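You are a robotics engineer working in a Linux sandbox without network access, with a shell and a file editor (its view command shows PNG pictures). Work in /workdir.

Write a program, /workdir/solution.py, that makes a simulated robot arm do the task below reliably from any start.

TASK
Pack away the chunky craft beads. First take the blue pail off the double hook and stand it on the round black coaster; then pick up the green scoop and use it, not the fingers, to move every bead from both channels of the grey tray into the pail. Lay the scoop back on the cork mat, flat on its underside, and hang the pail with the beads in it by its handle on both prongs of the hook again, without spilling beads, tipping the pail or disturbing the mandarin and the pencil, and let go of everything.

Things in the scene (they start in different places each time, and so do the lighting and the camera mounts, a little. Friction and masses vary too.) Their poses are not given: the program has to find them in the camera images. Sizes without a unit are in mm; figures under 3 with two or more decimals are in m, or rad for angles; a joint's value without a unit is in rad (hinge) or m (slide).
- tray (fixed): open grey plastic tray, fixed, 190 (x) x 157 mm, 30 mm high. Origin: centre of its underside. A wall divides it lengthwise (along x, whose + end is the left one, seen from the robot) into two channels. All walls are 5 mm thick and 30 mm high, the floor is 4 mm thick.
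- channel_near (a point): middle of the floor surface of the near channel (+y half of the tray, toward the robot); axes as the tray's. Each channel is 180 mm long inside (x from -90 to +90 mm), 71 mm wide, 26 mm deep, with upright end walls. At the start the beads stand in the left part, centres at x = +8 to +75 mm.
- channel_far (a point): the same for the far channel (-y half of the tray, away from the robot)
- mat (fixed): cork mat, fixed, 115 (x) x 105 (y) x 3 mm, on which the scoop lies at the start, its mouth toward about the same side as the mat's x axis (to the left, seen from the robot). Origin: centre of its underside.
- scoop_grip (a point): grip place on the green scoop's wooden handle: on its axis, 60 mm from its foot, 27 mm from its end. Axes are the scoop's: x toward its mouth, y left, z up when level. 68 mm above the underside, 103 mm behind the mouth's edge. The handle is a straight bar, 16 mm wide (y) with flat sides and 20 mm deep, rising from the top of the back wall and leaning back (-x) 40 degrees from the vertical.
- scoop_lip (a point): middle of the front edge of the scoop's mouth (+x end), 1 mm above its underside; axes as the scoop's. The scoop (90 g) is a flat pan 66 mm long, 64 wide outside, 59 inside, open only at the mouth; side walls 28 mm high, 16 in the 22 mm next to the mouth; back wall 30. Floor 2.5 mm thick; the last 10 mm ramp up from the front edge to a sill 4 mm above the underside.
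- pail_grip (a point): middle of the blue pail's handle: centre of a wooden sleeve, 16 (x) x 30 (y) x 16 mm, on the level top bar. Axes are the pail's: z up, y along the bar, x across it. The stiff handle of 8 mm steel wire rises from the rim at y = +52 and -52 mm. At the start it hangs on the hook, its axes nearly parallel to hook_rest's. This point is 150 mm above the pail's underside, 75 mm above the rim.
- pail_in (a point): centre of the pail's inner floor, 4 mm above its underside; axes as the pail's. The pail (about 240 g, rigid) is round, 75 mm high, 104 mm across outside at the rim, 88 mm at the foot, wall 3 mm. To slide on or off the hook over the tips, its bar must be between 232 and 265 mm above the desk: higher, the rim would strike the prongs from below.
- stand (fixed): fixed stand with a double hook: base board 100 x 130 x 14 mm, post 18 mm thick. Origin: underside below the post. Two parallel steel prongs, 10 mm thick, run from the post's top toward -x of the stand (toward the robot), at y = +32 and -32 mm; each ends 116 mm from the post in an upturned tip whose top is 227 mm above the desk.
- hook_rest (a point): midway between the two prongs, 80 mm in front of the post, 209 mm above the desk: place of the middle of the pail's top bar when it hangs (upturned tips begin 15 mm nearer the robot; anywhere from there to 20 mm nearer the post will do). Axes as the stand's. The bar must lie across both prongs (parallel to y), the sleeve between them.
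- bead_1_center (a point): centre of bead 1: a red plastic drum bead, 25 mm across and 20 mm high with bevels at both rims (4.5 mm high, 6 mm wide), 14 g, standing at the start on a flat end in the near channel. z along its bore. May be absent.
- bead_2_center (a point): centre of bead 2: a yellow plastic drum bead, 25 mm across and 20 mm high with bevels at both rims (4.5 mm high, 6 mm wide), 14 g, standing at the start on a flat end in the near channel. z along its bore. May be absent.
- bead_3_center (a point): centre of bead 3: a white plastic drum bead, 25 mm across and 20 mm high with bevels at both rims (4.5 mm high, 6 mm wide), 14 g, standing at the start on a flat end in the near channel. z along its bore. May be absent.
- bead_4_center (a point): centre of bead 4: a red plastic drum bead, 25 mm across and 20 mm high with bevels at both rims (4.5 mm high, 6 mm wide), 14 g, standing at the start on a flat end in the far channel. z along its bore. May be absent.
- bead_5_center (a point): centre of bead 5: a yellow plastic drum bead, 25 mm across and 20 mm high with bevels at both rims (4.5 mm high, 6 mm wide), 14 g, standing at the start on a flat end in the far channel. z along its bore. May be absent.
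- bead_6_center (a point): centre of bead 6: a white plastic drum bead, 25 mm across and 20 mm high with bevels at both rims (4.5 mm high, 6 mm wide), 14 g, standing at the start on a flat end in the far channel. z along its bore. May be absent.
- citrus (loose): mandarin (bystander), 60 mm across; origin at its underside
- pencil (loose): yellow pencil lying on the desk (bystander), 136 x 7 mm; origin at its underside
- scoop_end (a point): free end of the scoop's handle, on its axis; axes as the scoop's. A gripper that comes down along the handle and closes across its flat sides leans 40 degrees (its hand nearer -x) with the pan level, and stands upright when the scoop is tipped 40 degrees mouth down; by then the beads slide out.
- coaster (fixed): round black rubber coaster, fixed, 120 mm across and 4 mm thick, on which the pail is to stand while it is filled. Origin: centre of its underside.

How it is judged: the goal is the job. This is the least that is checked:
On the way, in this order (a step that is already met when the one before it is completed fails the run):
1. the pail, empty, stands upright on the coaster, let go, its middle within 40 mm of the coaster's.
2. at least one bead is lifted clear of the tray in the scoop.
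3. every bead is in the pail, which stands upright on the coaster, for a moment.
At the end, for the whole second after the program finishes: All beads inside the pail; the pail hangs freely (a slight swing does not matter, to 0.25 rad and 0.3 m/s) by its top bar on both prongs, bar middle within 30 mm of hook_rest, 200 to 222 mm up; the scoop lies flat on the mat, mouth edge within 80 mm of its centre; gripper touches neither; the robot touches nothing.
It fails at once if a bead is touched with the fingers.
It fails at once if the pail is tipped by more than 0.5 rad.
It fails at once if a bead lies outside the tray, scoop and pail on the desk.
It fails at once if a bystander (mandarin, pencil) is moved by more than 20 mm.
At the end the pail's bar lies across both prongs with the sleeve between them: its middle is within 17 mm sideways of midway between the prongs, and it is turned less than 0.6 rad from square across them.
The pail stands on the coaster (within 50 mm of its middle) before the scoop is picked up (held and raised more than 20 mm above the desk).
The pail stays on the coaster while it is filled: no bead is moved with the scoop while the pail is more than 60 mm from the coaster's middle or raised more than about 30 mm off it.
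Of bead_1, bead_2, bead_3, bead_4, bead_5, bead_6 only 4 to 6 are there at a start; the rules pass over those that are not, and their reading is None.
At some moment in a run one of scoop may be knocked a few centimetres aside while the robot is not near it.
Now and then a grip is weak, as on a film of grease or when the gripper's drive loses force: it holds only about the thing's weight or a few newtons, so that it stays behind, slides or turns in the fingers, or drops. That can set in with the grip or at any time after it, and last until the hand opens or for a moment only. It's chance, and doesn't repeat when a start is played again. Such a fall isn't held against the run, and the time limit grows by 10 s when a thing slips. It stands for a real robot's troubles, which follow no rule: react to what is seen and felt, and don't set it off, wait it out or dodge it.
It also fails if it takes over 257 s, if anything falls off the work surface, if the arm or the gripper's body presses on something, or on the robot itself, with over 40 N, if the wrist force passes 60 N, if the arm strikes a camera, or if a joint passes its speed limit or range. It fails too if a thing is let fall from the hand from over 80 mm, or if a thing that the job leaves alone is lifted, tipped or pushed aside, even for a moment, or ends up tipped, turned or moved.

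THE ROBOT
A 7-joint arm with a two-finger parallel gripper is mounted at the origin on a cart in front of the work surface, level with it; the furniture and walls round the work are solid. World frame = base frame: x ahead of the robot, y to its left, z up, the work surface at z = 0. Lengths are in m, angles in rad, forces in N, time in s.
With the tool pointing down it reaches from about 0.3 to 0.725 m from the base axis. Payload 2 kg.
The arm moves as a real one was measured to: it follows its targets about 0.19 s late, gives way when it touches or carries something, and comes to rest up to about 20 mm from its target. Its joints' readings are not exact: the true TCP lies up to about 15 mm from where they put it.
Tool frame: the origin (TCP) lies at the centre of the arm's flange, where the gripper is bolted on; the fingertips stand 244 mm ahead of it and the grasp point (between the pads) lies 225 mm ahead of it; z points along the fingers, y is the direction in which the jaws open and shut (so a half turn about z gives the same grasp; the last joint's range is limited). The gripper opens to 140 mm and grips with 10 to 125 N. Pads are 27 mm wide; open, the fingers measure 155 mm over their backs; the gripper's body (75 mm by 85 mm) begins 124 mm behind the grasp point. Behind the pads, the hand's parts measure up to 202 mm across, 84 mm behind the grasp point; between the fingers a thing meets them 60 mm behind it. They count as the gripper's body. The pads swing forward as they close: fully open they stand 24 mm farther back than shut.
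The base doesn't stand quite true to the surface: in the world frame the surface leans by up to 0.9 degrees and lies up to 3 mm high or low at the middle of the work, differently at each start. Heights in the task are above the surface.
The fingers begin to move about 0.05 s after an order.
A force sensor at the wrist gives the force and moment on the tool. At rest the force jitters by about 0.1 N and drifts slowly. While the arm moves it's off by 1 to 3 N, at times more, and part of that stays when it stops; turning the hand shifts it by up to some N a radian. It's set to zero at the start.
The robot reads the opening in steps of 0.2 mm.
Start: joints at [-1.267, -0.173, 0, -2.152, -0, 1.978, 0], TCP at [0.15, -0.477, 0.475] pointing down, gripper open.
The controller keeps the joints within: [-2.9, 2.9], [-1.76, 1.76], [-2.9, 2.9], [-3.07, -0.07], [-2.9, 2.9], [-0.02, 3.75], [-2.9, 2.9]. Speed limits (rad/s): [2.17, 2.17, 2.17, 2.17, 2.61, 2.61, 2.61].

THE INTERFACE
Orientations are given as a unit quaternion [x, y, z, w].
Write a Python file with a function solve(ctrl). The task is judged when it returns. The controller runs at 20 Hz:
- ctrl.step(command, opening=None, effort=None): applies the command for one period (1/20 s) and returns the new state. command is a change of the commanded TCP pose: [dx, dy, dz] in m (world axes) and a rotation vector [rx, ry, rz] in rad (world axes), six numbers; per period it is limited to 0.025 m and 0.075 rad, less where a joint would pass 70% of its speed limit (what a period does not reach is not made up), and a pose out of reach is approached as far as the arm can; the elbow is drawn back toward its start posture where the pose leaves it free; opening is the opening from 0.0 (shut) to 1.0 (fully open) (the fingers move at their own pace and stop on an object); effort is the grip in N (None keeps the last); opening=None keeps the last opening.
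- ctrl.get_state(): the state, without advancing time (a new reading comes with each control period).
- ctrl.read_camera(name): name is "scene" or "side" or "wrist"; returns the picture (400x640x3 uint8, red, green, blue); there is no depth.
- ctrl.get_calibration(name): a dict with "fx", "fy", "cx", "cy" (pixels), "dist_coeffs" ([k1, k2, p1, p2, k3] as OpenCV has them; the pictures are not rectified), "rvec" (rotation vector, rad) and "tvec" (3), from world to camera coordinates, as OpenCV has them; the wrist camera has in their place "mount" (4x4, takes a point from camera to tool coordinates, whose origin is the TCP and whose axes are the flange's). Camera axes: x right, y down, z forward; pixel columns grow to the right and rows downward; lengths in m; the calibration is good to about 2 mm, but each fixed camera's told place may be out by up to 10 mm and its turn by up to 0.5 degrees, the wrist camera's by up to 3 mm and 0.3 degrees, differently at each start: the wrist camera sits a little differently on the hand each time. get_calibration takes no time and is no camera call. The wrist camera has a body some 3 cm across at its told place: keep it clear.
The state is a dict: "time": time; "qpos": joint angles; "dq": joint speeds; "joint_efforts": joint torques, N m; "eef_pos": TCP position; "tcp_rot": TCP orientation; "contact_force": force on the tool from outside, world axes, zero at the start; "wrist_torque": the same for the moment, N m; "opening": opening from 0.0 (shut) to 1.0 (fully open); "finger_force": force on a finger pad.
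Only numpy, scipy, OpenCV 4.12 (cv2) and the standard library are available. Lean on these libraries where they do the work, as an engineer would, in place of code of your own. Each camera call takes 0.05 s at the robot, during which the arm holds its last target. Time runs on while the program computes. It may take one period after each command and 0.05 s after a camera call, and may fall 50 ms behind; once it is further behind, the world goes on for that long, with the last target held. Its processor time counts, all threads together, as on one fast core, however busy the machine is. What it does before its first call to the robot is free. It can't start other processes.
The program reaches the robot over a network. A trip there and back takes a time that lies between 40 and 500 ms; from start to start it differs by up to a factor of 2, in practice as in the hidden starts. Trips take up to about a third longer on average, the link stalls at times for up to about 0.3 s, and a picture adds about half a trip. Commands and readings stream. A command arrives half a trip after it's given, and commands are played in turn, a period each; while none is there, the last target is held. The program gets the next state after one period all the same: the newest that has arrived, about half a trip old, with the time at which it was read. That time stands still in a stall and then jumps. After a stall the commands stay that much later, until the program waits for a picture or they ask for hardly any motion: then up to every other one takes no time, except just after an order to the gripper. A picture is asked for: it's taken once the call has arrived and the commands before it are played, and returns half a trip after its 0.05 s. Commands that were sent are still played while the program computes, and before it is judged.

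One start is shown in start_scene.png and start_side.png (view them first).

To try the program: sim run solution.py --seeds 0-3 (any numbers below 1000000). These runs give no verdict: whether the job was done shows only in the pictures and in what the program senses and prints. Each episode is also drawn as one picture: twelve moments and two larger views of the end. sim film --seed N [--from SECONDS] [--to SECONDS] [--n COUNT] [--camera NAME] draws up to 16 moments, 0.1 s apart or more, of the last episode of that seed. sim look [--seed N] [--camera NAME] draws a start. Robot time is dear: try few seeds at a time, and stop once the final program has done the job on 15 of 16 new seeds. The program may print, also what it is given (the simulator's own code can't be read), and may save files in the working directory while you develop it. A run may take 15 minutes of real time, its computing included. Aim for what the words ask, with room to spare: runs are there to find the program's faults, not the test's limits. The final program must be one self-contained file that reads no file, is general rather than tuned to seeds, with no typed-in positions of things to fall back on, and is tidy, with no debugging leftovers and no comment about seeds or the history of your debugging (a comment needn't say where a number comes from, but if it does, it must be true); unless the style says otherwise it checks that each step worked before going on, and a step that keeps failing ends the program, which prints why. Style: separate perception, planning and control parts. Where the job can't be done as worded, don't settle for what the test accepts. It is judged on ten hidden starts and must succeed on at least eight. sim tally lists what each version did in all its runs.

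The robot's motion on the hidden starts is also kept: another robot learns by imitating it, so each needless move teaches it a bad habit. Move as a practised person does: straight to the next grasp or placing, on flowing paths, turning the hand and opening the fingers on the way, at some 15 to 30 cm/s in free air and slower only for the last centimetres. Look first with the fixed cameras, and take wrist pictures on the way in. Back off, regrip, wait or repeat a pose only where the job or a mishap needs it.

View /workdir/start_scene.png

View /workdir/start_side.png

```bash
cd /workdir; ls -la; sim --help; sim run --help; sim film --help; sim look --help; nproc; python3 -c "import cv2,scipy,numpy;print(cv2.__version__,scipy.__version__,numpy.__version__)"; pip list 2>/dev/null
```

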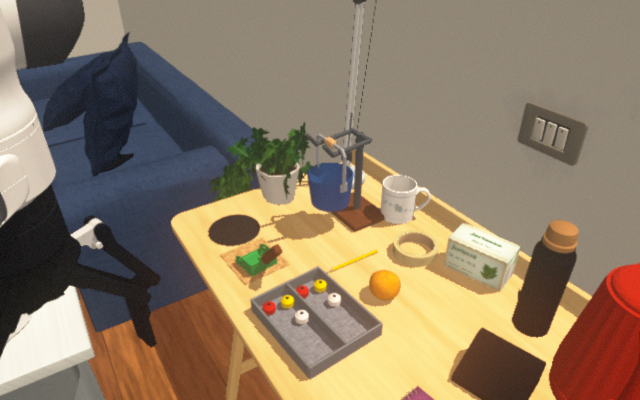

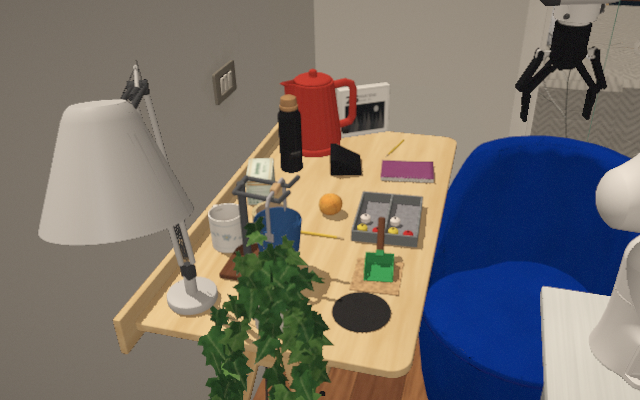

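```text
total 744
drwxr-xr-x  3 agent agent   4096 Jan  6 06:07 .
drwxr-xr-x 23 root  root    4096 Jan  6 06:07 ..
drwxr-xr-x  2 agent agent   4096 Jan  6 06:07 pics
-rw-r--r--  1 agent agent 394023 Jan  1  1970 start_scene.png
-rw-r--r--  1 agent agent 352080 Jan  1  1970 start_side.png
usage: sim [-h] {run,look,film,tally} ...

positional arguments:
  {run,look,film,tally}

options:
  -h, --help            show this help message and exit
usage: sim run [-h] [--seeds SEEDS] [--film] program

positional arguments:
  program

options:
  -h, --help     show this help message and exit
  --seeds SEEDS
  --film
usage: sim film [-h] [--seed SEED] [--from START] [--to STOP] [--n N]
                [--camera CAMERA]

options:
  -h, --help       show this help message and exit
  --seed SEED
  --from START
  --to STOP
  --n N
  --camera CAMERA
usage: sim look [-h] [--seed SEED] [--camera CAMERA]

options:
  -h, --help       show this help message and exit
  --seed SEED
  --camera CAMERA
4
4.12.0 1.16.1 2.3.5
```

```bash
cd /workdir; mkdir -p d; cat > grab.py <<'E'
import numpy as np, cv2, pickle, os, time
def solve(ctrl):
    s=ctrl.get_state()
    out={'s':s}
    for n in ('scene','side','wrist'):
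        out[n]=ctrl.read_camera(n); out[n+'_c']=ctrl.get_calibration(n)
        print(n,out[n+'_c'])
    print(s, ctrl.get_state()['time'])
    print([a for a in dir(ctrl) if not a.startswith('_')])
    k=len(os.listdir('d'))
    pickle.dump(out,open('d/g_%d_%d.pkl'%(k,int(time.time()*1000)%100000),'wb'))
E
time sim run grab.py --seeds 0-1; ls d pics; sim tally
```

```text
seed 0: ran (1.78 s)
  peaks (forces smoothed over 0.04 s; joint_speed as a share of its limit): {'wrist_N': 0.06, 'joint_speed': 0.0}
  printed:
    scene {'fx': 465.5161597715248, 'fy': 465.5161597715248, 'cx': 314.74368819829897, 'cy': 200.1639928275563, 'dist_coeffs': array([-0.05592766,  0.        ,  0.        ,  0.        ,  0.        ]), 'rvec': array([ 2.05054978, -0.59148455,  0.28314853]), 'tvec': array([-0.5995693 ,  0.23067344,  0.86156755])}
    side {'fx': 603.9424503403159, 'fy': 603.9424503403159, 'cx': 328.8795528719025, 'cy': 203.9395436501543, 'dist_coeffs': array([0.02906169, 0.        , 0.        , 0.        , 0.        ]), 'rvec': array([ 0.353794  , -2.59394483,  1.45598948]), 'tvec': array([0.54412505, 0.28138407, 1.12118732])}
    wrist {'fx': 393.160782694945, 'fy': 393.160782694945, 'cx': 317.29252211248956, 'cy': 197.15699390720604, 'dist_coeffs': array([-0.09044493,  0.        ,  0.        ,  0.        ,  0.        ]), 'mount': array([[ 1.09743426e-03,  9.78920124e-01,  2.04240512e-01,
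            -6.77819354e-02],
           [-9.99999283e-01,  9.76482040e-04,  6.92984702e-04,
             2.34781193e-02],
           [ 4.78939479e-04, -2.04241126e-01,  9.78920494e-01,
             2.03603685e-02],
           [ 0.00000000e+00,  0.00000000e+00,  0.00000000e+00,
             1.00000000e+00]])}
    {'time': 0.0, 'qpos': array([-1.26700737e+00, -1.70592709e-01,  1.48097901e-05, -2.15259484e+00,
           -8.50975514e-09,  1.97839837e+00,  1.44859396e-05]), 'dq': array([-0.00370253, -0.00151743, -0.00298368,  0.00016011,  0.00204825,
            0.00494244,  0.00039612]), 'joint_efforts': array([ -0.08081532, -26.01646701,  -0.24989447,  24.23998485,
             0.64817456,   2.65038216,  -0.02705733]), 'eef_pos': array([ 0.14964688, -0.4773281 ,  0.47326858]), 'tcp_rot': array([ 0.8059571 , -0.5919712 , -0.001453  , -0.00106562]), 'contact_force': array([0., 0., 0.]), 'wrist_torque': array([-0.00152784, -0.00098826, -0.00229811]), 'finger_force': 0.0, 'opening': 0.9999428571428571} 0.4417
    ['Unreachable', 'get_calibration', 'get_state', 'read_camera', 'step']
seed 1: ran (1.72 s)
  peaks (forces smoothed over 0.04 s; joint_speed as a share of its limit): {'wrist_N': 0.06, 'joint_speed': 0.0}
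  printed:
    scene {'fx': 465.5161597715248, 'fy': 465.5161597715248, 'cx': 314.74368819829897, 'cy': 200.1639928275563, 'dist_coeffs': array([-0.05592766,  0.        ,  0.        ,  0.        ,  0.        ]), 'rvec': array([ 2.06829405, -0.58354718,  0.30392057]), 'tvec': array([-0.62299432,  0.23360516,  0.83103096])}
    side {'fx': 603.9424503403159, 'fy': 603.9424503403159, 'cx': 328.8795528719025, 'cy': 203.9395436501543, 'dist_coeffs': array([0.02906169, 0.        , 0.        , 0.        , 0.        ]), 'rvec': array([ 0.34713892, -2.62356138,  1.45996627]), 'tvec': array([0.54299732, 0.28384239, 1.14942363])}
    wrist {'fx': 393.160782694945, 'fy': 393.160782694945, 'cx': 317.29252211248956, 'cy': 197.15699390720604, 'dist_coeffs': array([-0.09044493,  0.        ,  0.        ,  0.        ,  0.        ]), 'mount': array([[ 1.09743426e-03,  9.78920124e-01,  2.04240512e-01,
            -6.77820152e-02],
           [-9.99999283e-01,  9.76482040e-04,  6.92984702e-04,
             2.34791189e-02],
           [ 4.78939479e-04, -2.04241126e-01,  9.78920494e-01,
             2.03598696e-02],
           [ 0.00000000e+00,  0.00000000e+00,  0.00000000e+00,
             1.00000000e+00]])}
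    {'time': 0.0, 'qpos': array([-1.26699843e+00, -1.70599272e-01,  1.78474686e-06, -2.15261054e+00,
            2.68382865e-06,  1.97842201e+00, -3.87451696e-06]), 'dq': array([-0.003032  ,  0.00029681,  0.00427938,  0.00345677,  0.00251066,
            0.00348768,  0.00144181]), 'joint_efforts': array([  0.30089814, -26.13828746,   0.19833358,  24.2356128 ,
             0.68061717,   2.64550899,  -0.02864331]), 'eef_pos': array([ 0.1496445 , -0.47732749,  0.47326651]), 'tcp_rot': array([ 0.80596107, -0.59196581, -0.00144576, -0.00106324]), 'contact_force': array([0., 0., 0.]), 'wrist_torque': array([ 0.0022678 , -0.00518863,  0.00153511]), 'finger_force': 0.0, 'opening': 0.9999428571428571} 0.3833
    ['Unreachable', 'get_calibration', 'get_state', 'read_camera', 'step']
2 run
d:
g_0_91514.pkl
g_1_91548.pkl

pics:
version 1, grab.py: 2 runs, on seeds 0-1; peak wrist force 0 N, highest fall 0 mm, largest shift of a thing to be left alone 0 mm
The program as it stands hasn't run.

real	0m7.714s
user	0m0.018s
sys	0m0.009s
```

```bash
cd /workdir; rm d/*; sed -i '/print/d' grab.py; time sim run grab.py --seeds 0-23 | tail -5; ls d pics; python3 - <<'E'
import pickle,glob,cv2,numpy as np
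fs=sorted(glob.glob('d/g_*.pkl'),key=lambda f:int(f.split('_')[2][:-4]))
print(fs)
E
```

```text
seed 22: ran (1.72 s)
  peaks (forces smoothed over 0.04 s; joint_speed as a share of its limit): {'wrist_N': 0.05, 'joint_speed': 0.0}
seed 23: ran (1.88 s)
  peaks (forces smoothed over 0.04 s; joint_speed as a share of its limit): {'wrist_N': 0.04, 'joint_speed': 0.0}
24 run
d:
g_0_1907.pkl
g_10_16276.pkl
g_11_16446.pkl
g_12_18542.pkl
g_13_19155.pkl
g_14_21042.pkl
g_15_21318.pkl
g_16_23606.pkl
g_17_23901.pkl
g_18_25844.pkl
g_19_26045.pkl
g_1_1944.pkl
g_20_28008.pkl
g_21_28519.pkl
g_22_30277.pkl
g_23_30352.pkl
g_2_5250.pkl
g_3_5422.pkl
g_4_8552.pkl
g_5_8802.pkl
g_6_10970.pkl
g_7_11319.pkl
g_8_13743.pkl
g_9_14074.pkl

pics:
['d/g_0_1907.pkl', 'd/g_1_1944.pkl', 'd/g_2_5250.pkl', 'd/g_3_5422.pkl', 'd/g_4_8552.pkl', 'd/g_5_8802.pkl', 'd/g_6_10970.pkl', 'd/g_7_11319.pkl', 'd/g_8_13743.pkl', 'd/g_9_14074.pkl', 'd/g_10_16276.pkl', 'd/g_11_16446.pkl', 'd/g_12_18542.pkl', 'd/g_13_19155.pkl', 'd/g_14_21042.pkl', 'd/g_15_21318.pkl', 'd/g_16_23606.pkl', 'd/g_17_23901.pkl', 'd/g_18_25844.pkl', 'd/g_19_26045.pkl', 'd/g_20_28008.pkl', 'd/g_21_28519.pkl', 'd/g_22_30277.pkl', 'd/g_23_30352.pkl']

real	0m31.708s
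user	0m0.016s
sys	0m0.015s
```

```bash
cd /workdir; python3 - <<'E'
import pickle,glob,cv2,numpy as np
fs=sorted(glob.glob('d/g_*.pkl'),key=lambda f:int(f.split('_')[1]))
D=[pickle.load(open(f,'rb')) for f in fs]
for n in ('scene','side'):
  for b in range(2):
    ims=[d[n][:,:,::-1] for d in D[b*12:b*12+12]]
    cv2.imwrite(f'pics/{n}{b}.png',np.vstack([np.hstack(ims[i*3:i*3+3]) for i in range(4)]))
cv2.imwrite('pics/w.png',D[0]['wrist'][:,:,::-1])
for d in D:
  o=[]
  for n in('scene','side'):
    c=d[n+'_c'];R=cv2.Rodrigues(c['rvec'])[0];o.append(np.round(-R.T@c['tvec'],3))
  print(o)
E
```

View /workdir/pics/scene0.png

View /workdir/pics/side0.png

View /workdir/pics/w.png

```text
[array([ 0.242, -0.821,  0.633]), array([0.319, 0.939, 0.844])]
[array([ 0.217, -0.846,  0.626]), array([0.291, 0.927, 0.829])]
[array([ 0.212, -0.828,  0.627]), array([0.278, 0.932, 0.832])]
[array([ 0.209, -0.845,  0.625]), array([0.313, 0.927, 0.847])]
[array([ 0.225, -0.819,  0.619]), array([0.318, 0.917, 0.842])]
[array([ 0.233, -0.814,  0.661]), array([0.305, 0.941, 0.845])]
[array([ 0.242, -0.812,  0.658]), array([0.301, 0.931, 0.853])]
[array([ 0.197, -0.839,  0.613]), array([0.286, 0.907, 0.826])]
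[array([ 0.207, -0.819,  0.649]), array([0.323, 0.941, 0.837])]
[array([ 0.217, -0.803,  0.634]), array([0.317, 0.92 , 0.82 ])]
[array([ 0.21 , -0.82 ,  0.629]), array([0.314, 0.953, 0.831])]
[array([ 0.199, -0.813,  0.645]), array([0.293, 0.935, 0.817])]
[array([ 0.226, -0.818,  0.643]), array([0.304, 0.931, 0.831])]
[array([ 0.224, -0.823,  0.63 ]), array([0.325, 0.913, 0.833])]
[array([ 0.217, -0.819,  0.626]), array([0.318, 0.953, 0.814])]
[array([ 0.195, -0.834,  0.61 ]), array([0.321, 0.91 , 0.845])]
[array([ 0.216, -0.839,  0.648]), array([0.327, 0.929, 0.835])]
[array([ 0.224, -0.837,  0.624]), array([0.296, 0.905, 0.852])]
[array([ 0.215, -0.829,  0.64 ]), array([0.284, 0.932, 0.854])]
[array([ 0.215, -0.847,  0.634]), array([0.293, 0.943, 0.828])]
[array([ 0.199, -0.827,  0.63 ]), array([0.302, 0.929, 0.838])]
[array([ 0.221, -0.825,  0.677]), array([0.318, 0.952, 0.806])]
[array([ 0.207, -0.839,  0.638]), array([0.299, 0.937, 0.822])]
[array([ 0.199, -0.81 ,  0.637]), array([0.302, 0.918, 0.826])]
```

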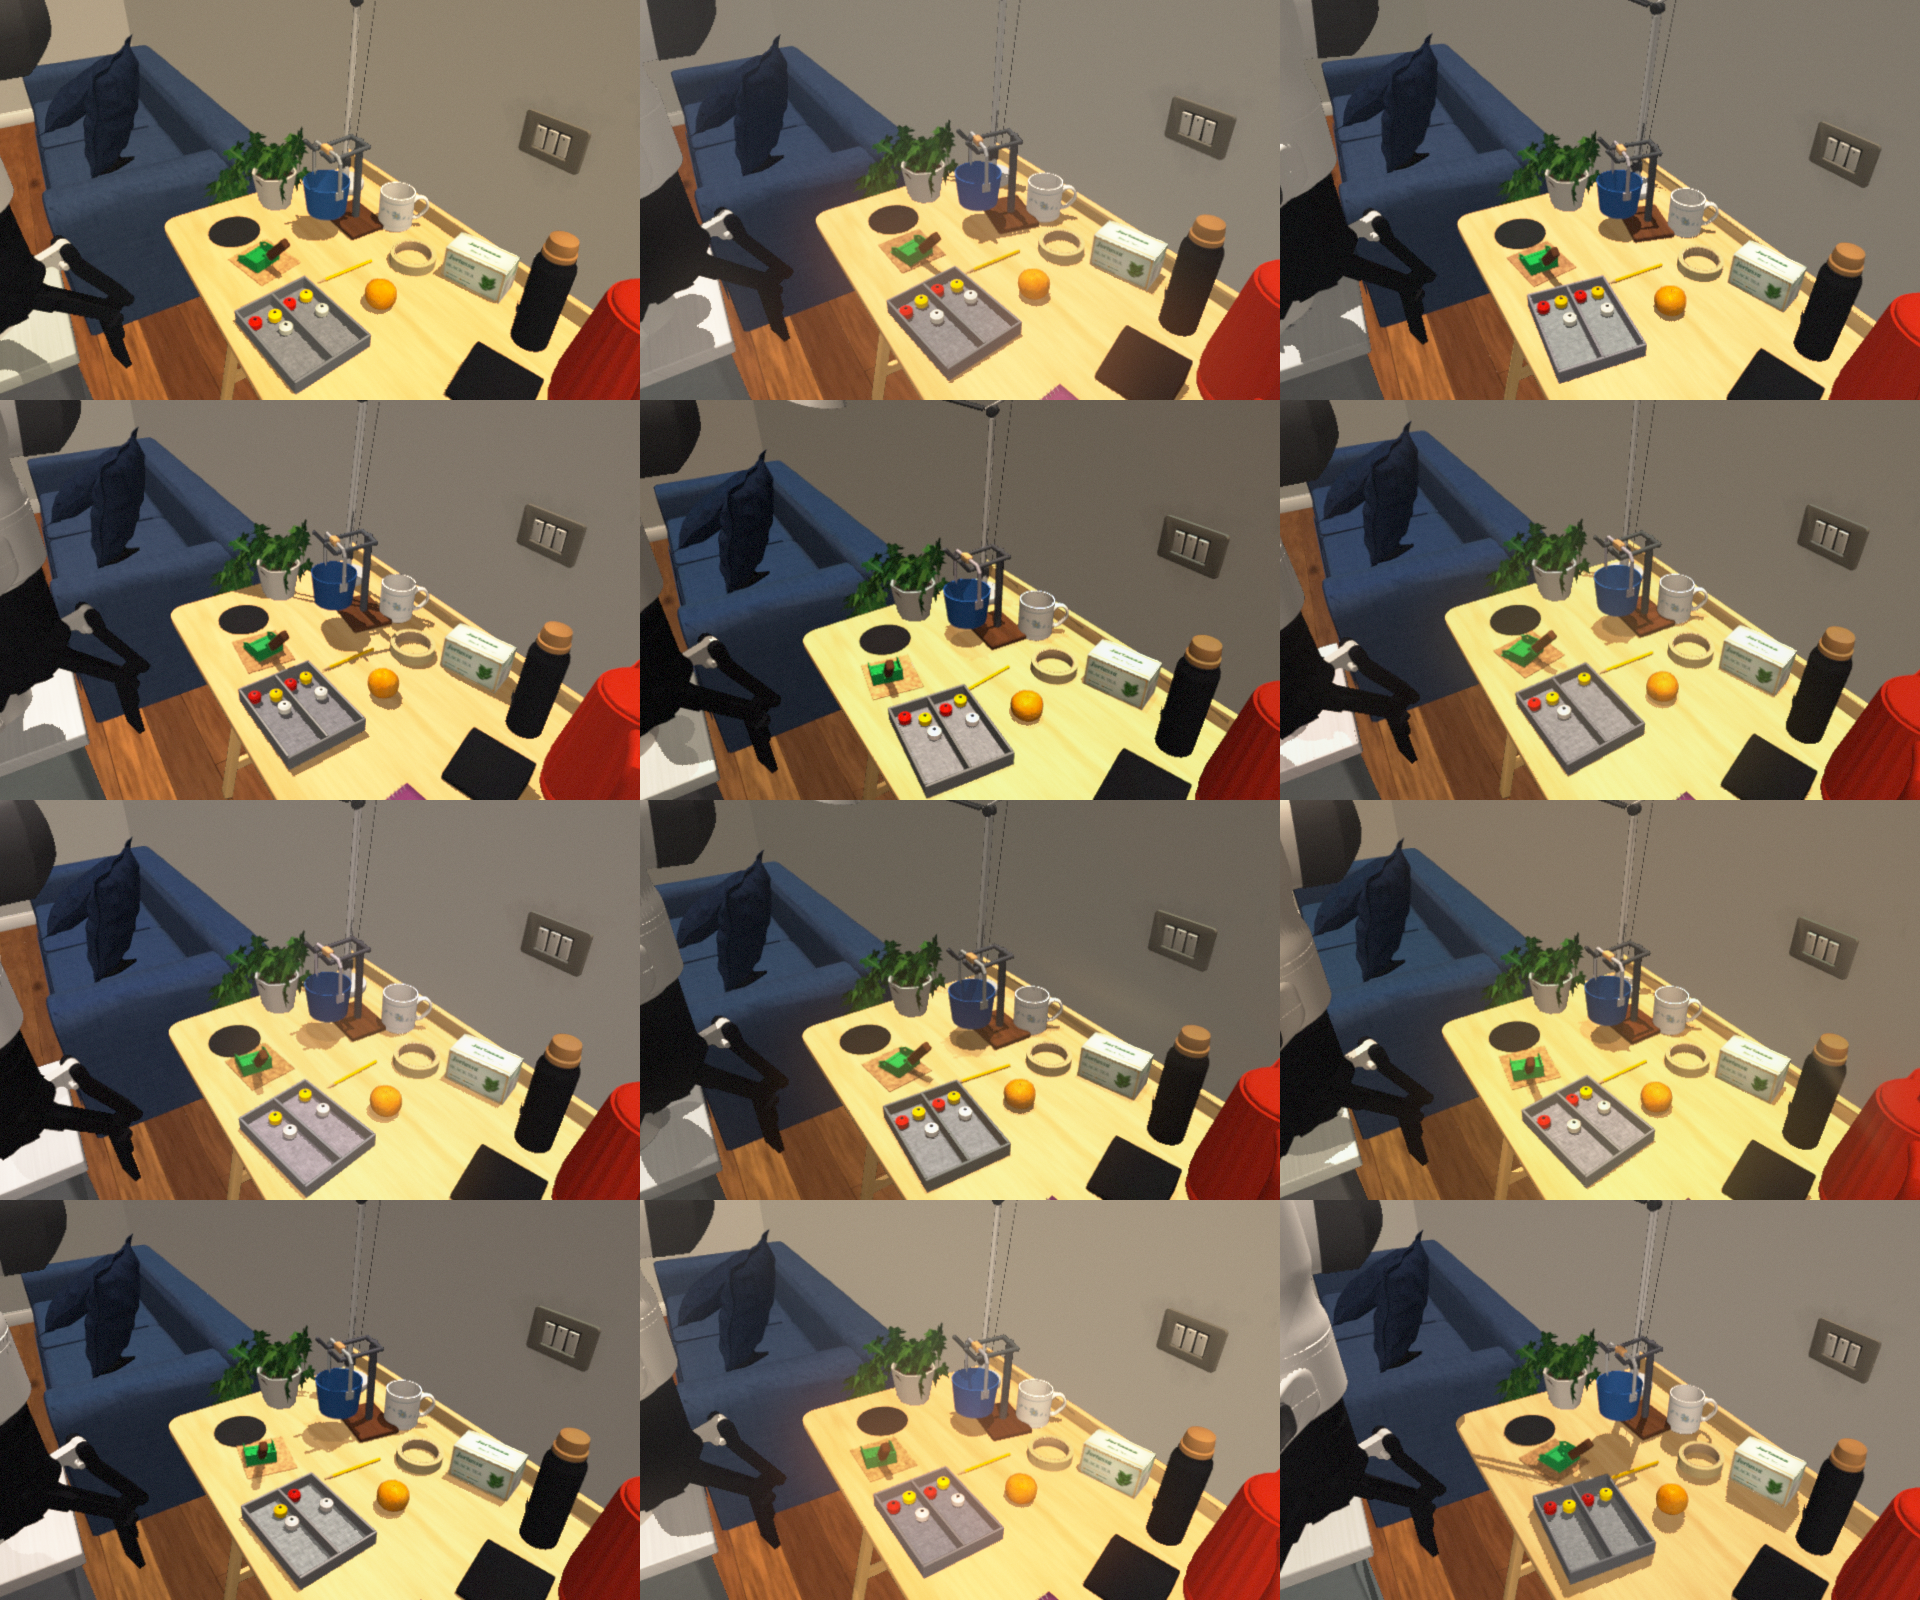

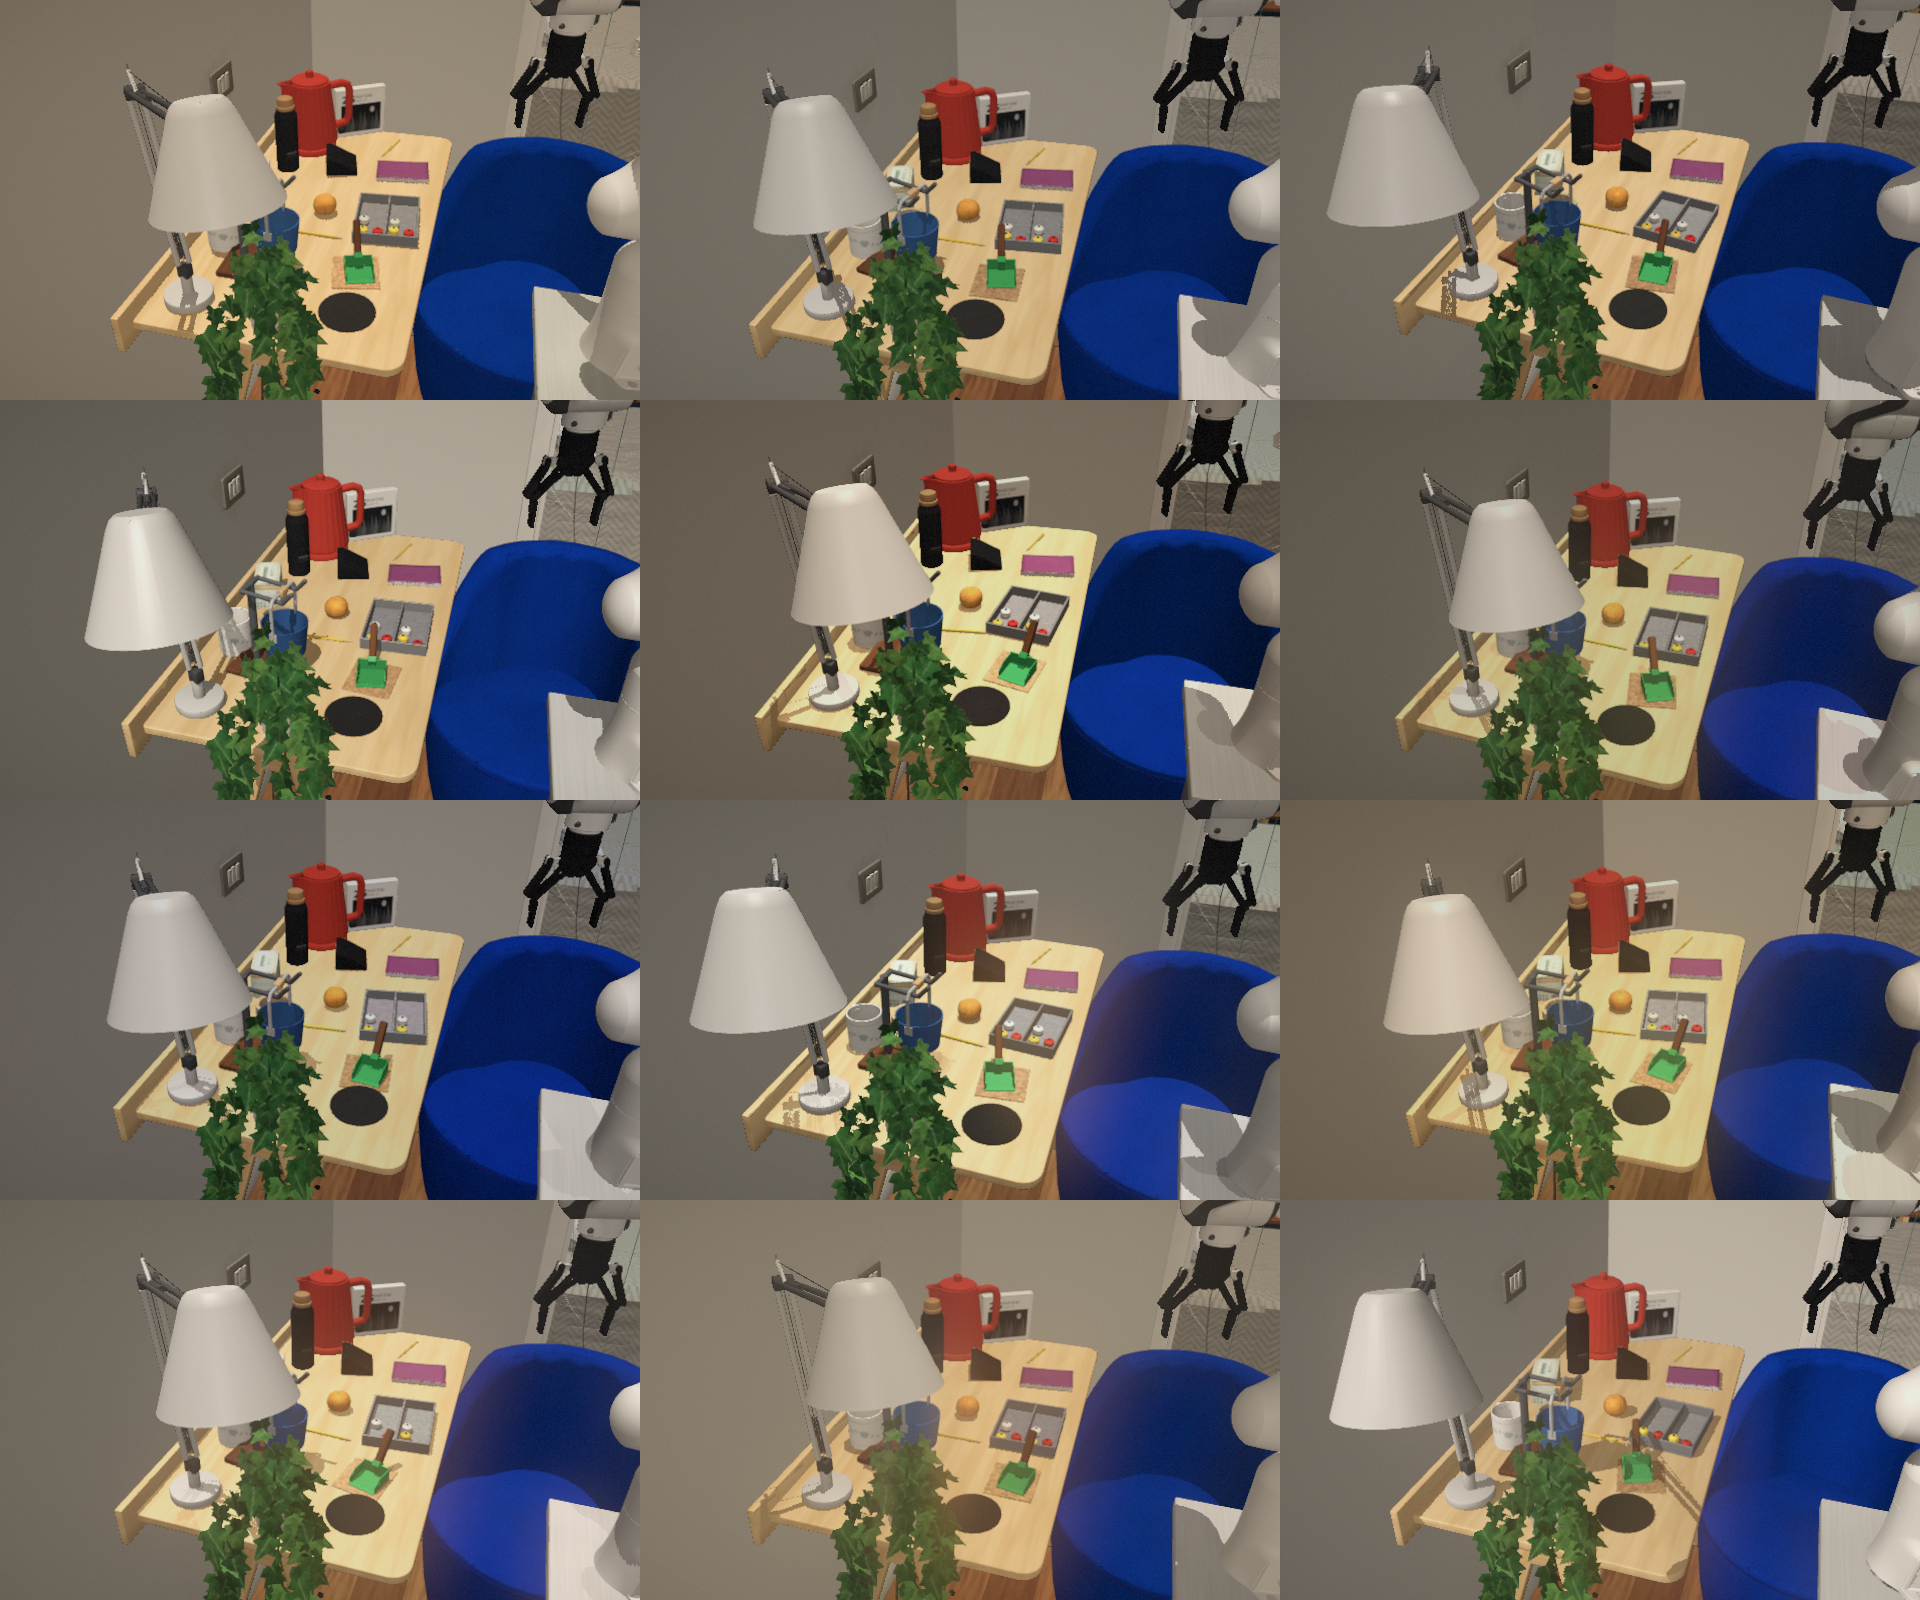

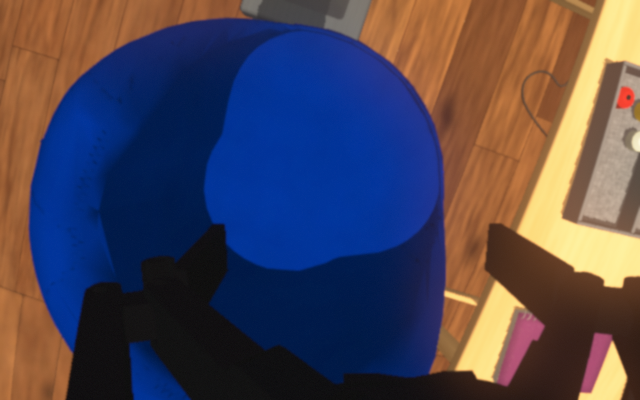

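```bash
cd /workdir; cat > u.py <<'E'
import pickle,glob,cv2,numpy as np
def load():
    fs=sorted(glob.glob('d/g_*.pkl'),key=lambda f:int(f.split('_')[1]))
    return [pickle.load(open(f,'rb')) for f in fs]
def proj(c,P):
    K=np.array([[c['fx'],0,c['cx']],[0,c['fy'],c['cy']],[0,0,1]])
    return cv2.projectPoints(np.asarray(P,float).reshape(-1,3),c['rvec'],c['tvec'],K,c['dist_coeffs'])[0].reshape(-1,2)
def top(im,c,z=0,x0=.25,x1=.95,y0=-.5,y1=.5,r=.001):
    X,Y=np.meshgrid(np.arange(x1,x0,-r),np.arange(y1,y0,-r),indexing='ij')
    p=proj(c,np.stack([X,Y,0*X+z],-1)).reshape(*X.shape,2).astype(np.float32)
    o=cv2.remap(im,p,None,cv2.INTER_CUBIC)
    for x in np.arange(.3,x1,.1):
        i=int(round((x1-x)/r)); o[i,::4]=0; cv2.putText(o,'%.1f'%x,(0,i),0,.5,(0,255,255))
    for y in np.arange(-.4,y1,.1):
        i=int(round((y1-y)/r)); o[::4,i]=0; cv2.putText(o,'%.1f'%y,(i,12),0,.5,(0,255,255))
    return o
E
python3 - <<'E'
from u import *
D=load()
d=D[2]
cv2.imwrite('pics/t.png',np.vstack([top(d[n],d[n+'_c']) for n in('scene','side')])[:,:,::-1])
cv2.imwrite('pics/z.png',np.vstack([np.hstack([cv2.resize(d['scene'][110:390,180:420],None,fx=4,fy=4,interpolation=cv2.INTER_CUBIC),cv2.resize(d['side'][120:400,220:460],None,fx=4,fy=4,interpolation=cv2.INTER_CUBIC)])])[:,:,::-1])
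E
```

View /workdir/pics/t.png

View /workdir/pics/z.png

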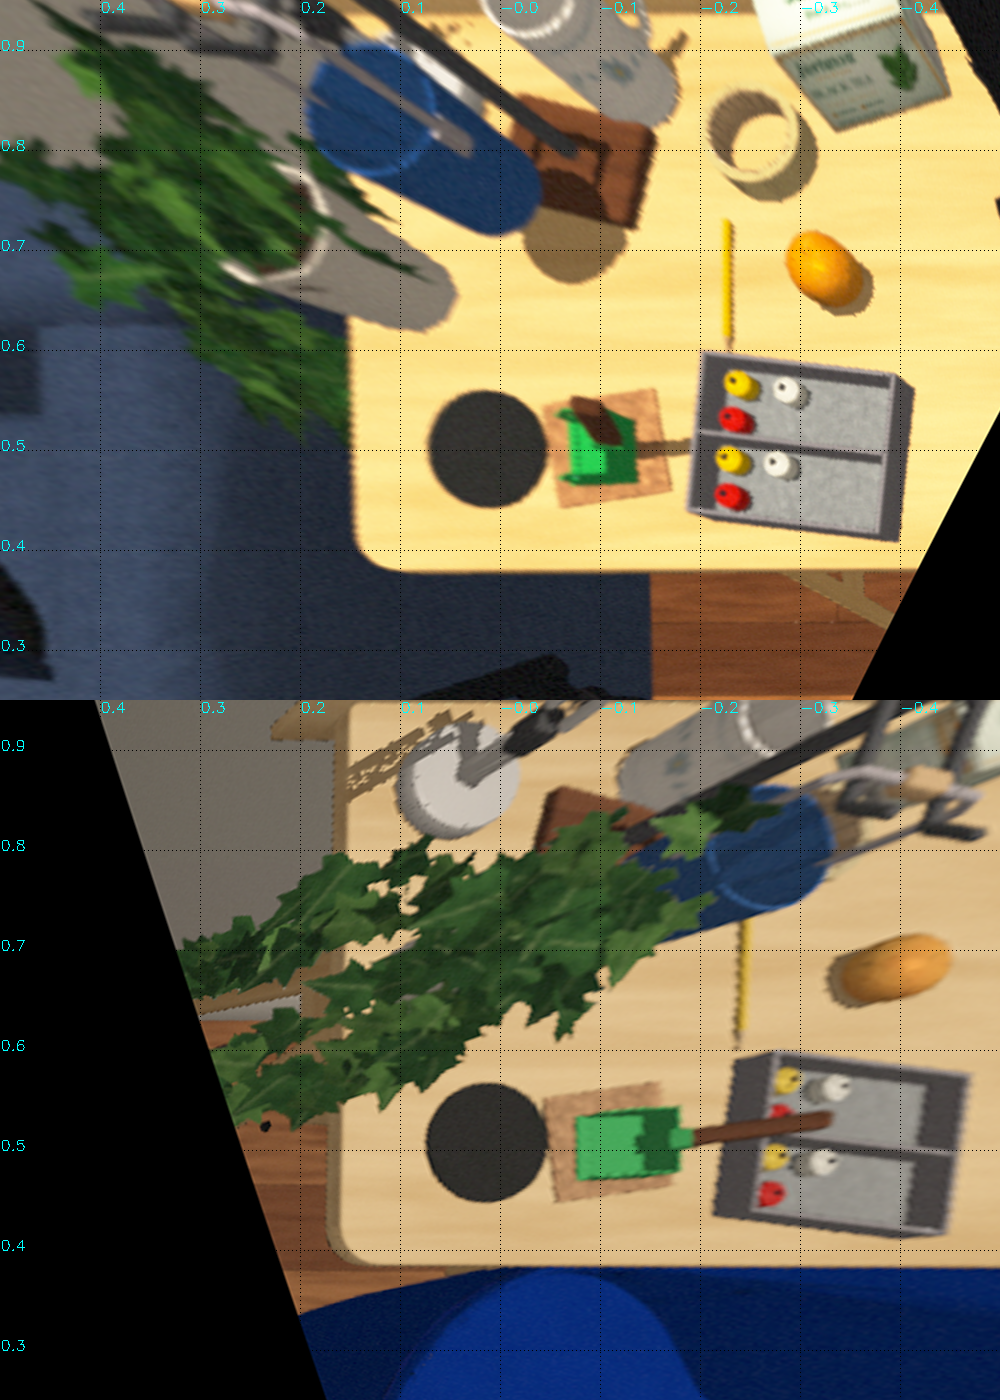

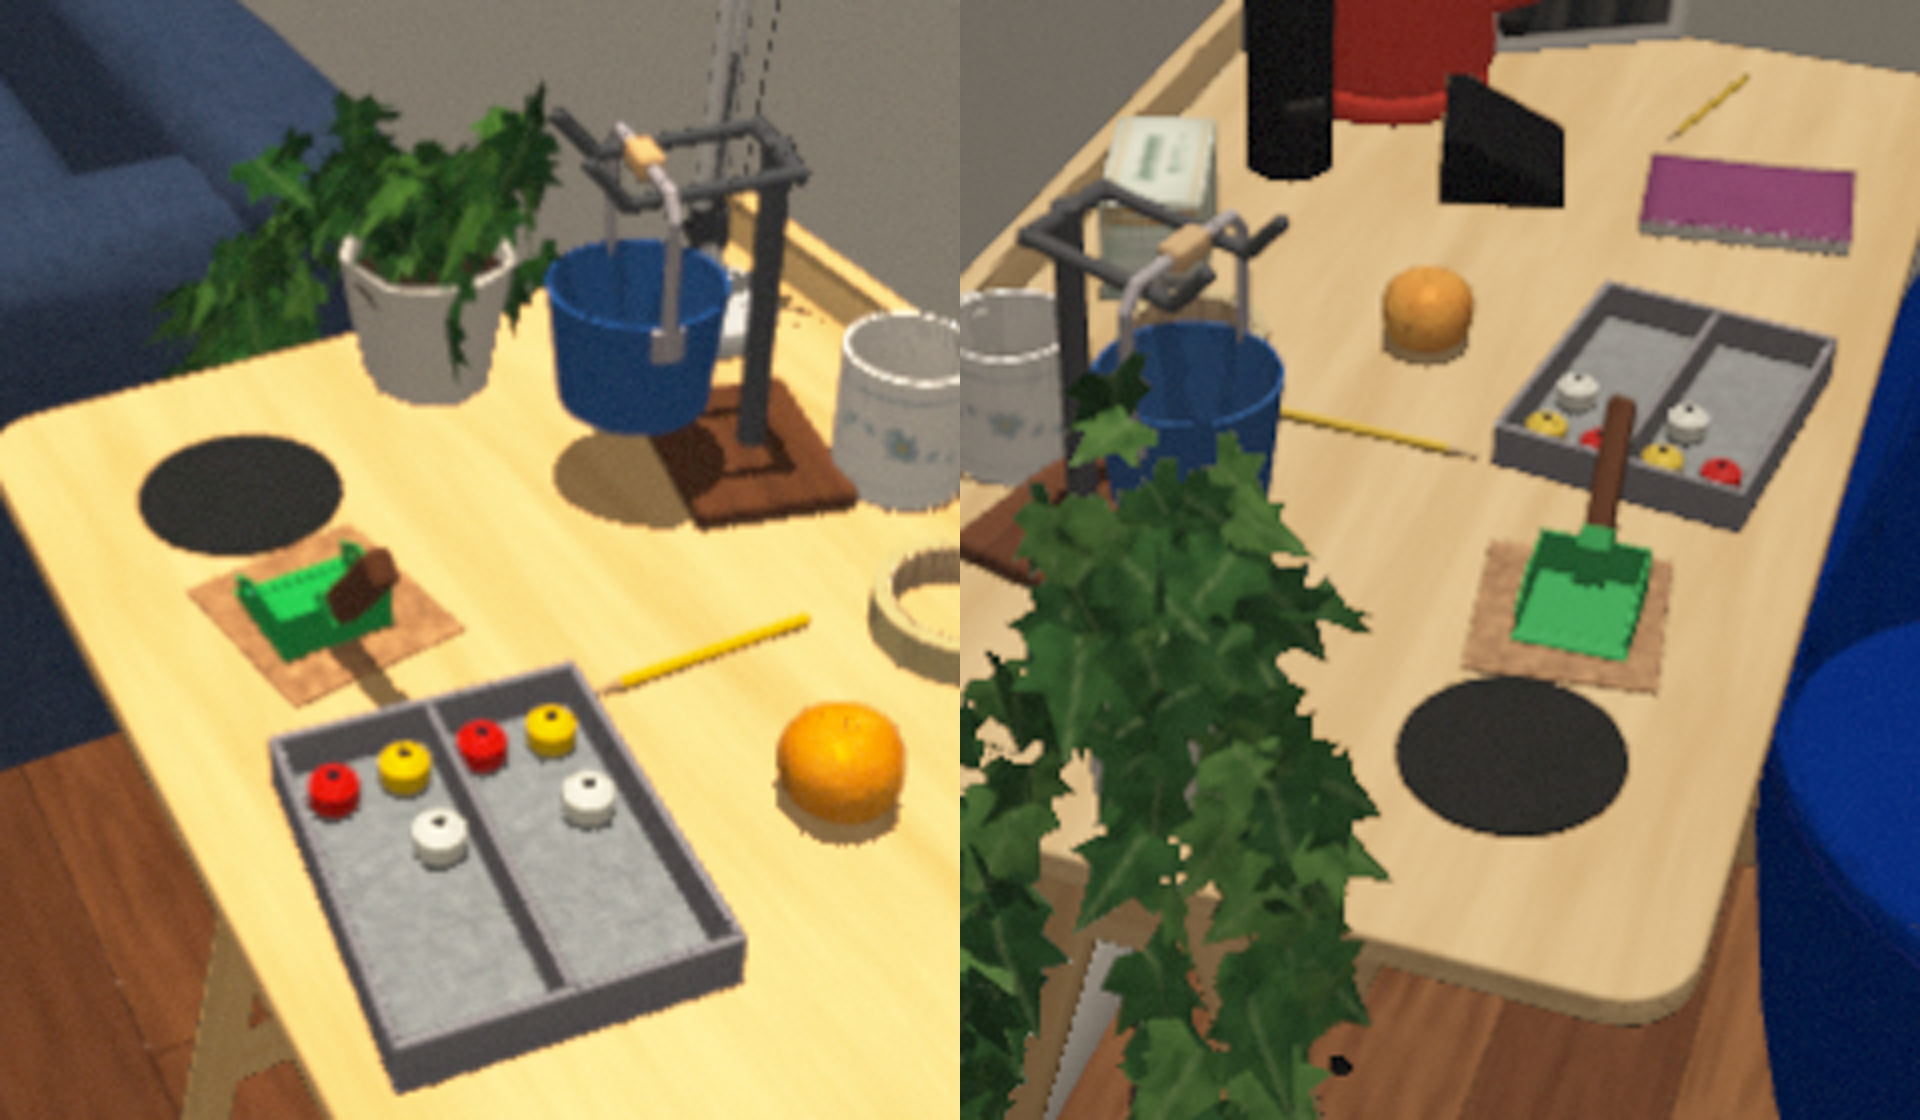

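```bash
cd /workdir; python3 - <<'E'
from u import *
D=load()
def ray(c,uv):
    K=np.array([[c['fx'],0,c['cx']],[0,c['fy'],c['cy']],[0,0,1]]);R=cv2.Rodrigues(c['rvec'])[0]
    n=cv2.undistortPoints(np.array([[uv]],float),K,c['dist_coeffs']).ravel();d=R.T@np.r_[n,1];return -R.T@c['tvec'],d/np.linalg.norm(d)
def tri(d,a,b):
    A=0;B=0
    for o,v in(ray(d['scene_c'],a),ray(d['side_c'],b)):
        M=np.eye(3)-np.outer(v,v);A=A+M;B=B+M@o
    return np.linalg.solve(A,B)
print('shade',tri(D[4],(180,3),(222,205)))
print('sleeve',tri(D[2],(180+645/4,110+153/4),(220+225/4,120+243/4)))
print('leaf',tri(D[2],(180+540/4,110+90/4),(220+150/4,120+375/4)))
E
cat > t1.py <<'E'
import numpy as np, cv2, pickle, os, time
from scipy.spatial.transform import Rotation as Ro
def R(yaw,lean):
    # yaw: direction of -tool x ; lean about jaw axis
    return Ro.from_euler('z',yaw)*Ro.from_euler('y',-lean)*Ro.from_matrix([[-1,0,0],[0,1,0],[0,0,-1]])
def solve(ctrl):
    s=ctrl.get_state(); p=s['eef_pos'].copy(); r=Ro.from_quat(s['tcp_rot']); log=[]; pics=[]
    def go(g,r1,T,hold=20):
        nonlocal p,r
        g0=p+r.apply([0,0,.225]); r0=r; dv=(r1*r0.inv()).as_rotvec(); n=int(T*20)
        for i in range(n+hold):
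            u=min(1,(i+1)/n); u=u**3*(10-15*u+6*u*u)
            rn=Ro.from_rotvec(dv*u)*r0; pn=g0+(np.array(g)-g0)*u-rn.apply([0,0,.225])
            s=ctrl.step(np.r_[pn-p,(rn*r.inv()).as_rotvec()]); p,r=pn,rn
            log.append((p,r.as_quat(),s))
        t=s['time'];im=ctrl.read_camera('wrist');s=ctrl.get_state()
        pics.append((im,s)); print(g,np.round((s['eef_pos']-p)*1e3,1),np.round(np.degrees((Ro.from_quat(s['tcp_rot'])*r.inv()).as_rotvec()),2),np.round(s['qpos'],2),np.round(s['contact_force'],1),round(s['time']-t,2))
    out={n:ctrl.read_camera(n) for n in('scene','side')}
    for n in('scene','side','wrist'): out[n+'_c']=ctrl.get_calibration(n)
    h=np.pi/2
    go([.5,-.32,.2],R(h,0),2)
    go([.69,-.08,.30],R(h,0),2)
    ctrl.step(np.zeros(6),opening=.35)
    go([.69,-.08,.27],R(h,0),1)
    go([.5,0.0,.22],R(2*h,0),2)
    go([.5,-.22,.17],R(h,.7),2)
    go([.5,-.36,.12],R(h,.7),2)
    go([.5,-.33,.12],R(h,.7),2)
    go([.505,-.33,.12],R(h,.7),1)
    go([.51,-.33,.12],R(h,.7),1)
    go([.505,-.33,.12],R(h,.7),1)
    go([.5,-.03,.22],R(h,-.15),2)
    out['log']=log;out['pics']=pics
    pickle.dump(out,open('d/t1_%d.pkl'%(int(time.time()*1000)%100000),'wb'))
E
time sim run t1.py --seeds 2-3; ls d/t1* pics
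```

```text
shade [0.5909207  0.39706406 0.47456286]
sleeve [ 0.71125924 -0.07225612  0.21230464]
leaf [0.70690706 0.03989192 0.20288019]
seed 2: ran (33.83 s)
  peaks (forces smoothed over 0.04 s; joint_speed as a share of its limit): {'wrist_N': 3.49, 'joint_speed': 0.54}
  printed:
    [0.5, -0.32, 0.2] [-5.1  1.8 -3.6] [ 0.14 -0.11  0.92] [-0.77  0.13  0.2  -1.93 -0.03  2.06  1.  ] [ 0.3 -0.5  0.3] 0.22
    [0.69, -0.08, 0.3] [-2.1 -1.  -4.6] [-0.95 -0.38  0.69] [-0.21  0.46  0.14 -1.2  -0.08  1.67  1.48] [ 0.1 -0.2 -0.1] 0.37
    [0.69, -0.08, 0.27] [ 1.2 -0.6 -1.7] [-0.76  0.97 -0.14] [-0.16  0.47  0.06 -1.25 -0.04  1.7   1.48] [ 0.1 -0.4 -0.1] 0.21
    [0.5, 0.0, 0.22] [ 6.   0.6 -3.2] [-0.59  1.06 -0.9 ] [-0.08 -0.13  0.08 -2.18  0.    2.04  0.01] [ 0.4  0.3 -0. ] 0.27
    [0.5, -0.22, 0.17] [-2.9  3.4 -4.3] [-0.49 -1.51  1.33] [-0.66  0.43 -0.06 -1.67  0.53  1.6   0.66] [-0.  -0.4  0.1] 0.21
    [0.5, -0.36, 0.12] [-0.5  3.4 -3.3] [-1.09 -1.15  1.27] [-0.93  0.86  0.11 -1.09  0.36  1.43  0.67] [-0.2  0.1 -0.4] 0.45
    [0.5, -0.33, 0.12] [ 3.8 -3.3 -7.2] [ 0.19 -1.04  1.94] [-0.94  0.81  0.17 -1.19  0.35  1.47  0.68] [ 0.  -0.6 -0.5] 0.22
    [0.505, -0.33, 0.12] [ 1.3 -0.9 -6.6] [ 0.21 -0.95  1.93] [-0.94  0.81  0.17 -1.19  0.34  1.47  0.69] [-0.3 -0.6 -0.1] 0.22
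    [0.51, -0.33, 0.12] [-1.5  1.3 -6.1] [ 0.28 -0.88  1.88] [-0.94  0.81  0.18 -1.19  0.34  1.47  0.69] [-0.1 -0.9 -0.4] 0.23
    [0.505, -0.33, 0.12] [ 1.8 -0.6 -6.1] [ 0.2  -0.83  1.73] [-0.94  0.81  0.18 -1.19  0.34  1.47  0.69] [ 0.2 -0.4 -0.2] 0.21
    [0.5, -0.03, 0.22] [ 3.7 -0.9 -2.1] [0.61 0.76 1.85] [-0.3  -0.14  0.31 -2.2  -0.11  2.05  1.6 ] [-0.3 -0.1 -0. ] 0.42
seed 3: ran (32.92 s)
  peaks (forces smoothed over 0.04 s; joint_speed as a share of its limit): {'wrist_N': 1.7, 'joint_speed': 0.54}
  printed:
    [0.5, -0.32, 0.2] [-5.1  1.8 -3.6] [ 0.13 -0.11  0.93] [-0.77  0.13  0.2  -1.93 -0.03  2.06  1.  ] [ 0.2 -0.3 -0.6] 0.2
    [0.69, -0.08, 0.3] [-2.1 -1.  -4.6] [-0.95 -0.38  0.71] [-0.21  0.46  0.14 -1.2  -0.08  1.67  1.48] [ 0.1  0.2 -0. ] 0.18
    [0.69, -0.08, 0.27] [ 1.2 -0.6 -1.7] [-0.76  0.96 -0.14] [-0.16  0.47  0.06 -1.24 -0.04  1.7   1.48] [ 0.  -0.1 -0.4] 0.25
    [0.5, 0.0, 0.22] [ 6.   0.6 -3.3] [-0.59  1.07 -0.89] [-0.08 -0.13  0.08 -2.18  0.    2.04  0.01] [-0.7 -0.1 -0.6] 0.22
    [0.5, -0.22, 0.17] [-2.7  3.5 -4.2] [-0.49 -1.51  1.34] [-0.66  0.43 -0.06 -1.67  0.53  1.6   0.66] [ 0.1 -0.5 -0.5] 0.37
    [0.5, -0.36, 0.12] [-0.4  3.4 -3.4] [-1.12 -1.11  1.24] [-0.92  0.86  0.11 -1.09  0.36  1.43  0.67] [ 0.3 -0.3 -0.3] 0.17
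    [0.5, -0.33, 0.12] [ 3.8 -3.3 -7.2] [ 0.18 -1.04  1.94] [-0.94  0.81  0.17 -1.19  0.35  1.47  0.68] [ 0.2 -0.5 -0.2] 0.18
    [0.505, -0.33, 0.12] [ 1.3 -0.9 -6.6] [ 0.21 -0.95  1.93] [-0.94  0.81  0.17 -1.19  0.34  1.47  0.69] [ 0.3 -0.2 -0. ] 0.17
    [0.51, -0.33, 0.12] [-1.5  1.3 -6.1] [ 0.28 -0.88  1.89] [-0.94  0.81  0.18 -1.19  0.34  1.47  0.69] [ 0.1 -0.1 -0.4] 0.18
    [0.505, -0.33, 0.12] [ 1.8 -0.6 -6.2] [ 0.2  -0.83  1.73] [-0.94  0.81  0.18 -1.19  0.34  1.47  0.69] [-0.  -0.6 -0.5] 0.16
    [0.5, -0.03, 0.22] [ 3.3 -1.  -1.8] [0.59 0.69 1.86] [-0.3  -0.14  0.31 -2.2  -0.11  2.05  1.6 ] [ 0.1 -0.1 -0.1] 0.19
seed 2 drawn, picture: /workdir/pics/film_28_2.png
seed 3 drawn, picture: /workdir/pics/film_28_3.png
2 run
d/t1_14021.pkl
d/t1_18773.pkl

pics:
film_28_2.png
film_28_3.png
scene0.png
scene1.png
side0.png
side1.png
t.png
w.png
z.png

real	1m11.179s
user	0m0.036s
sys	0m0.023s
```

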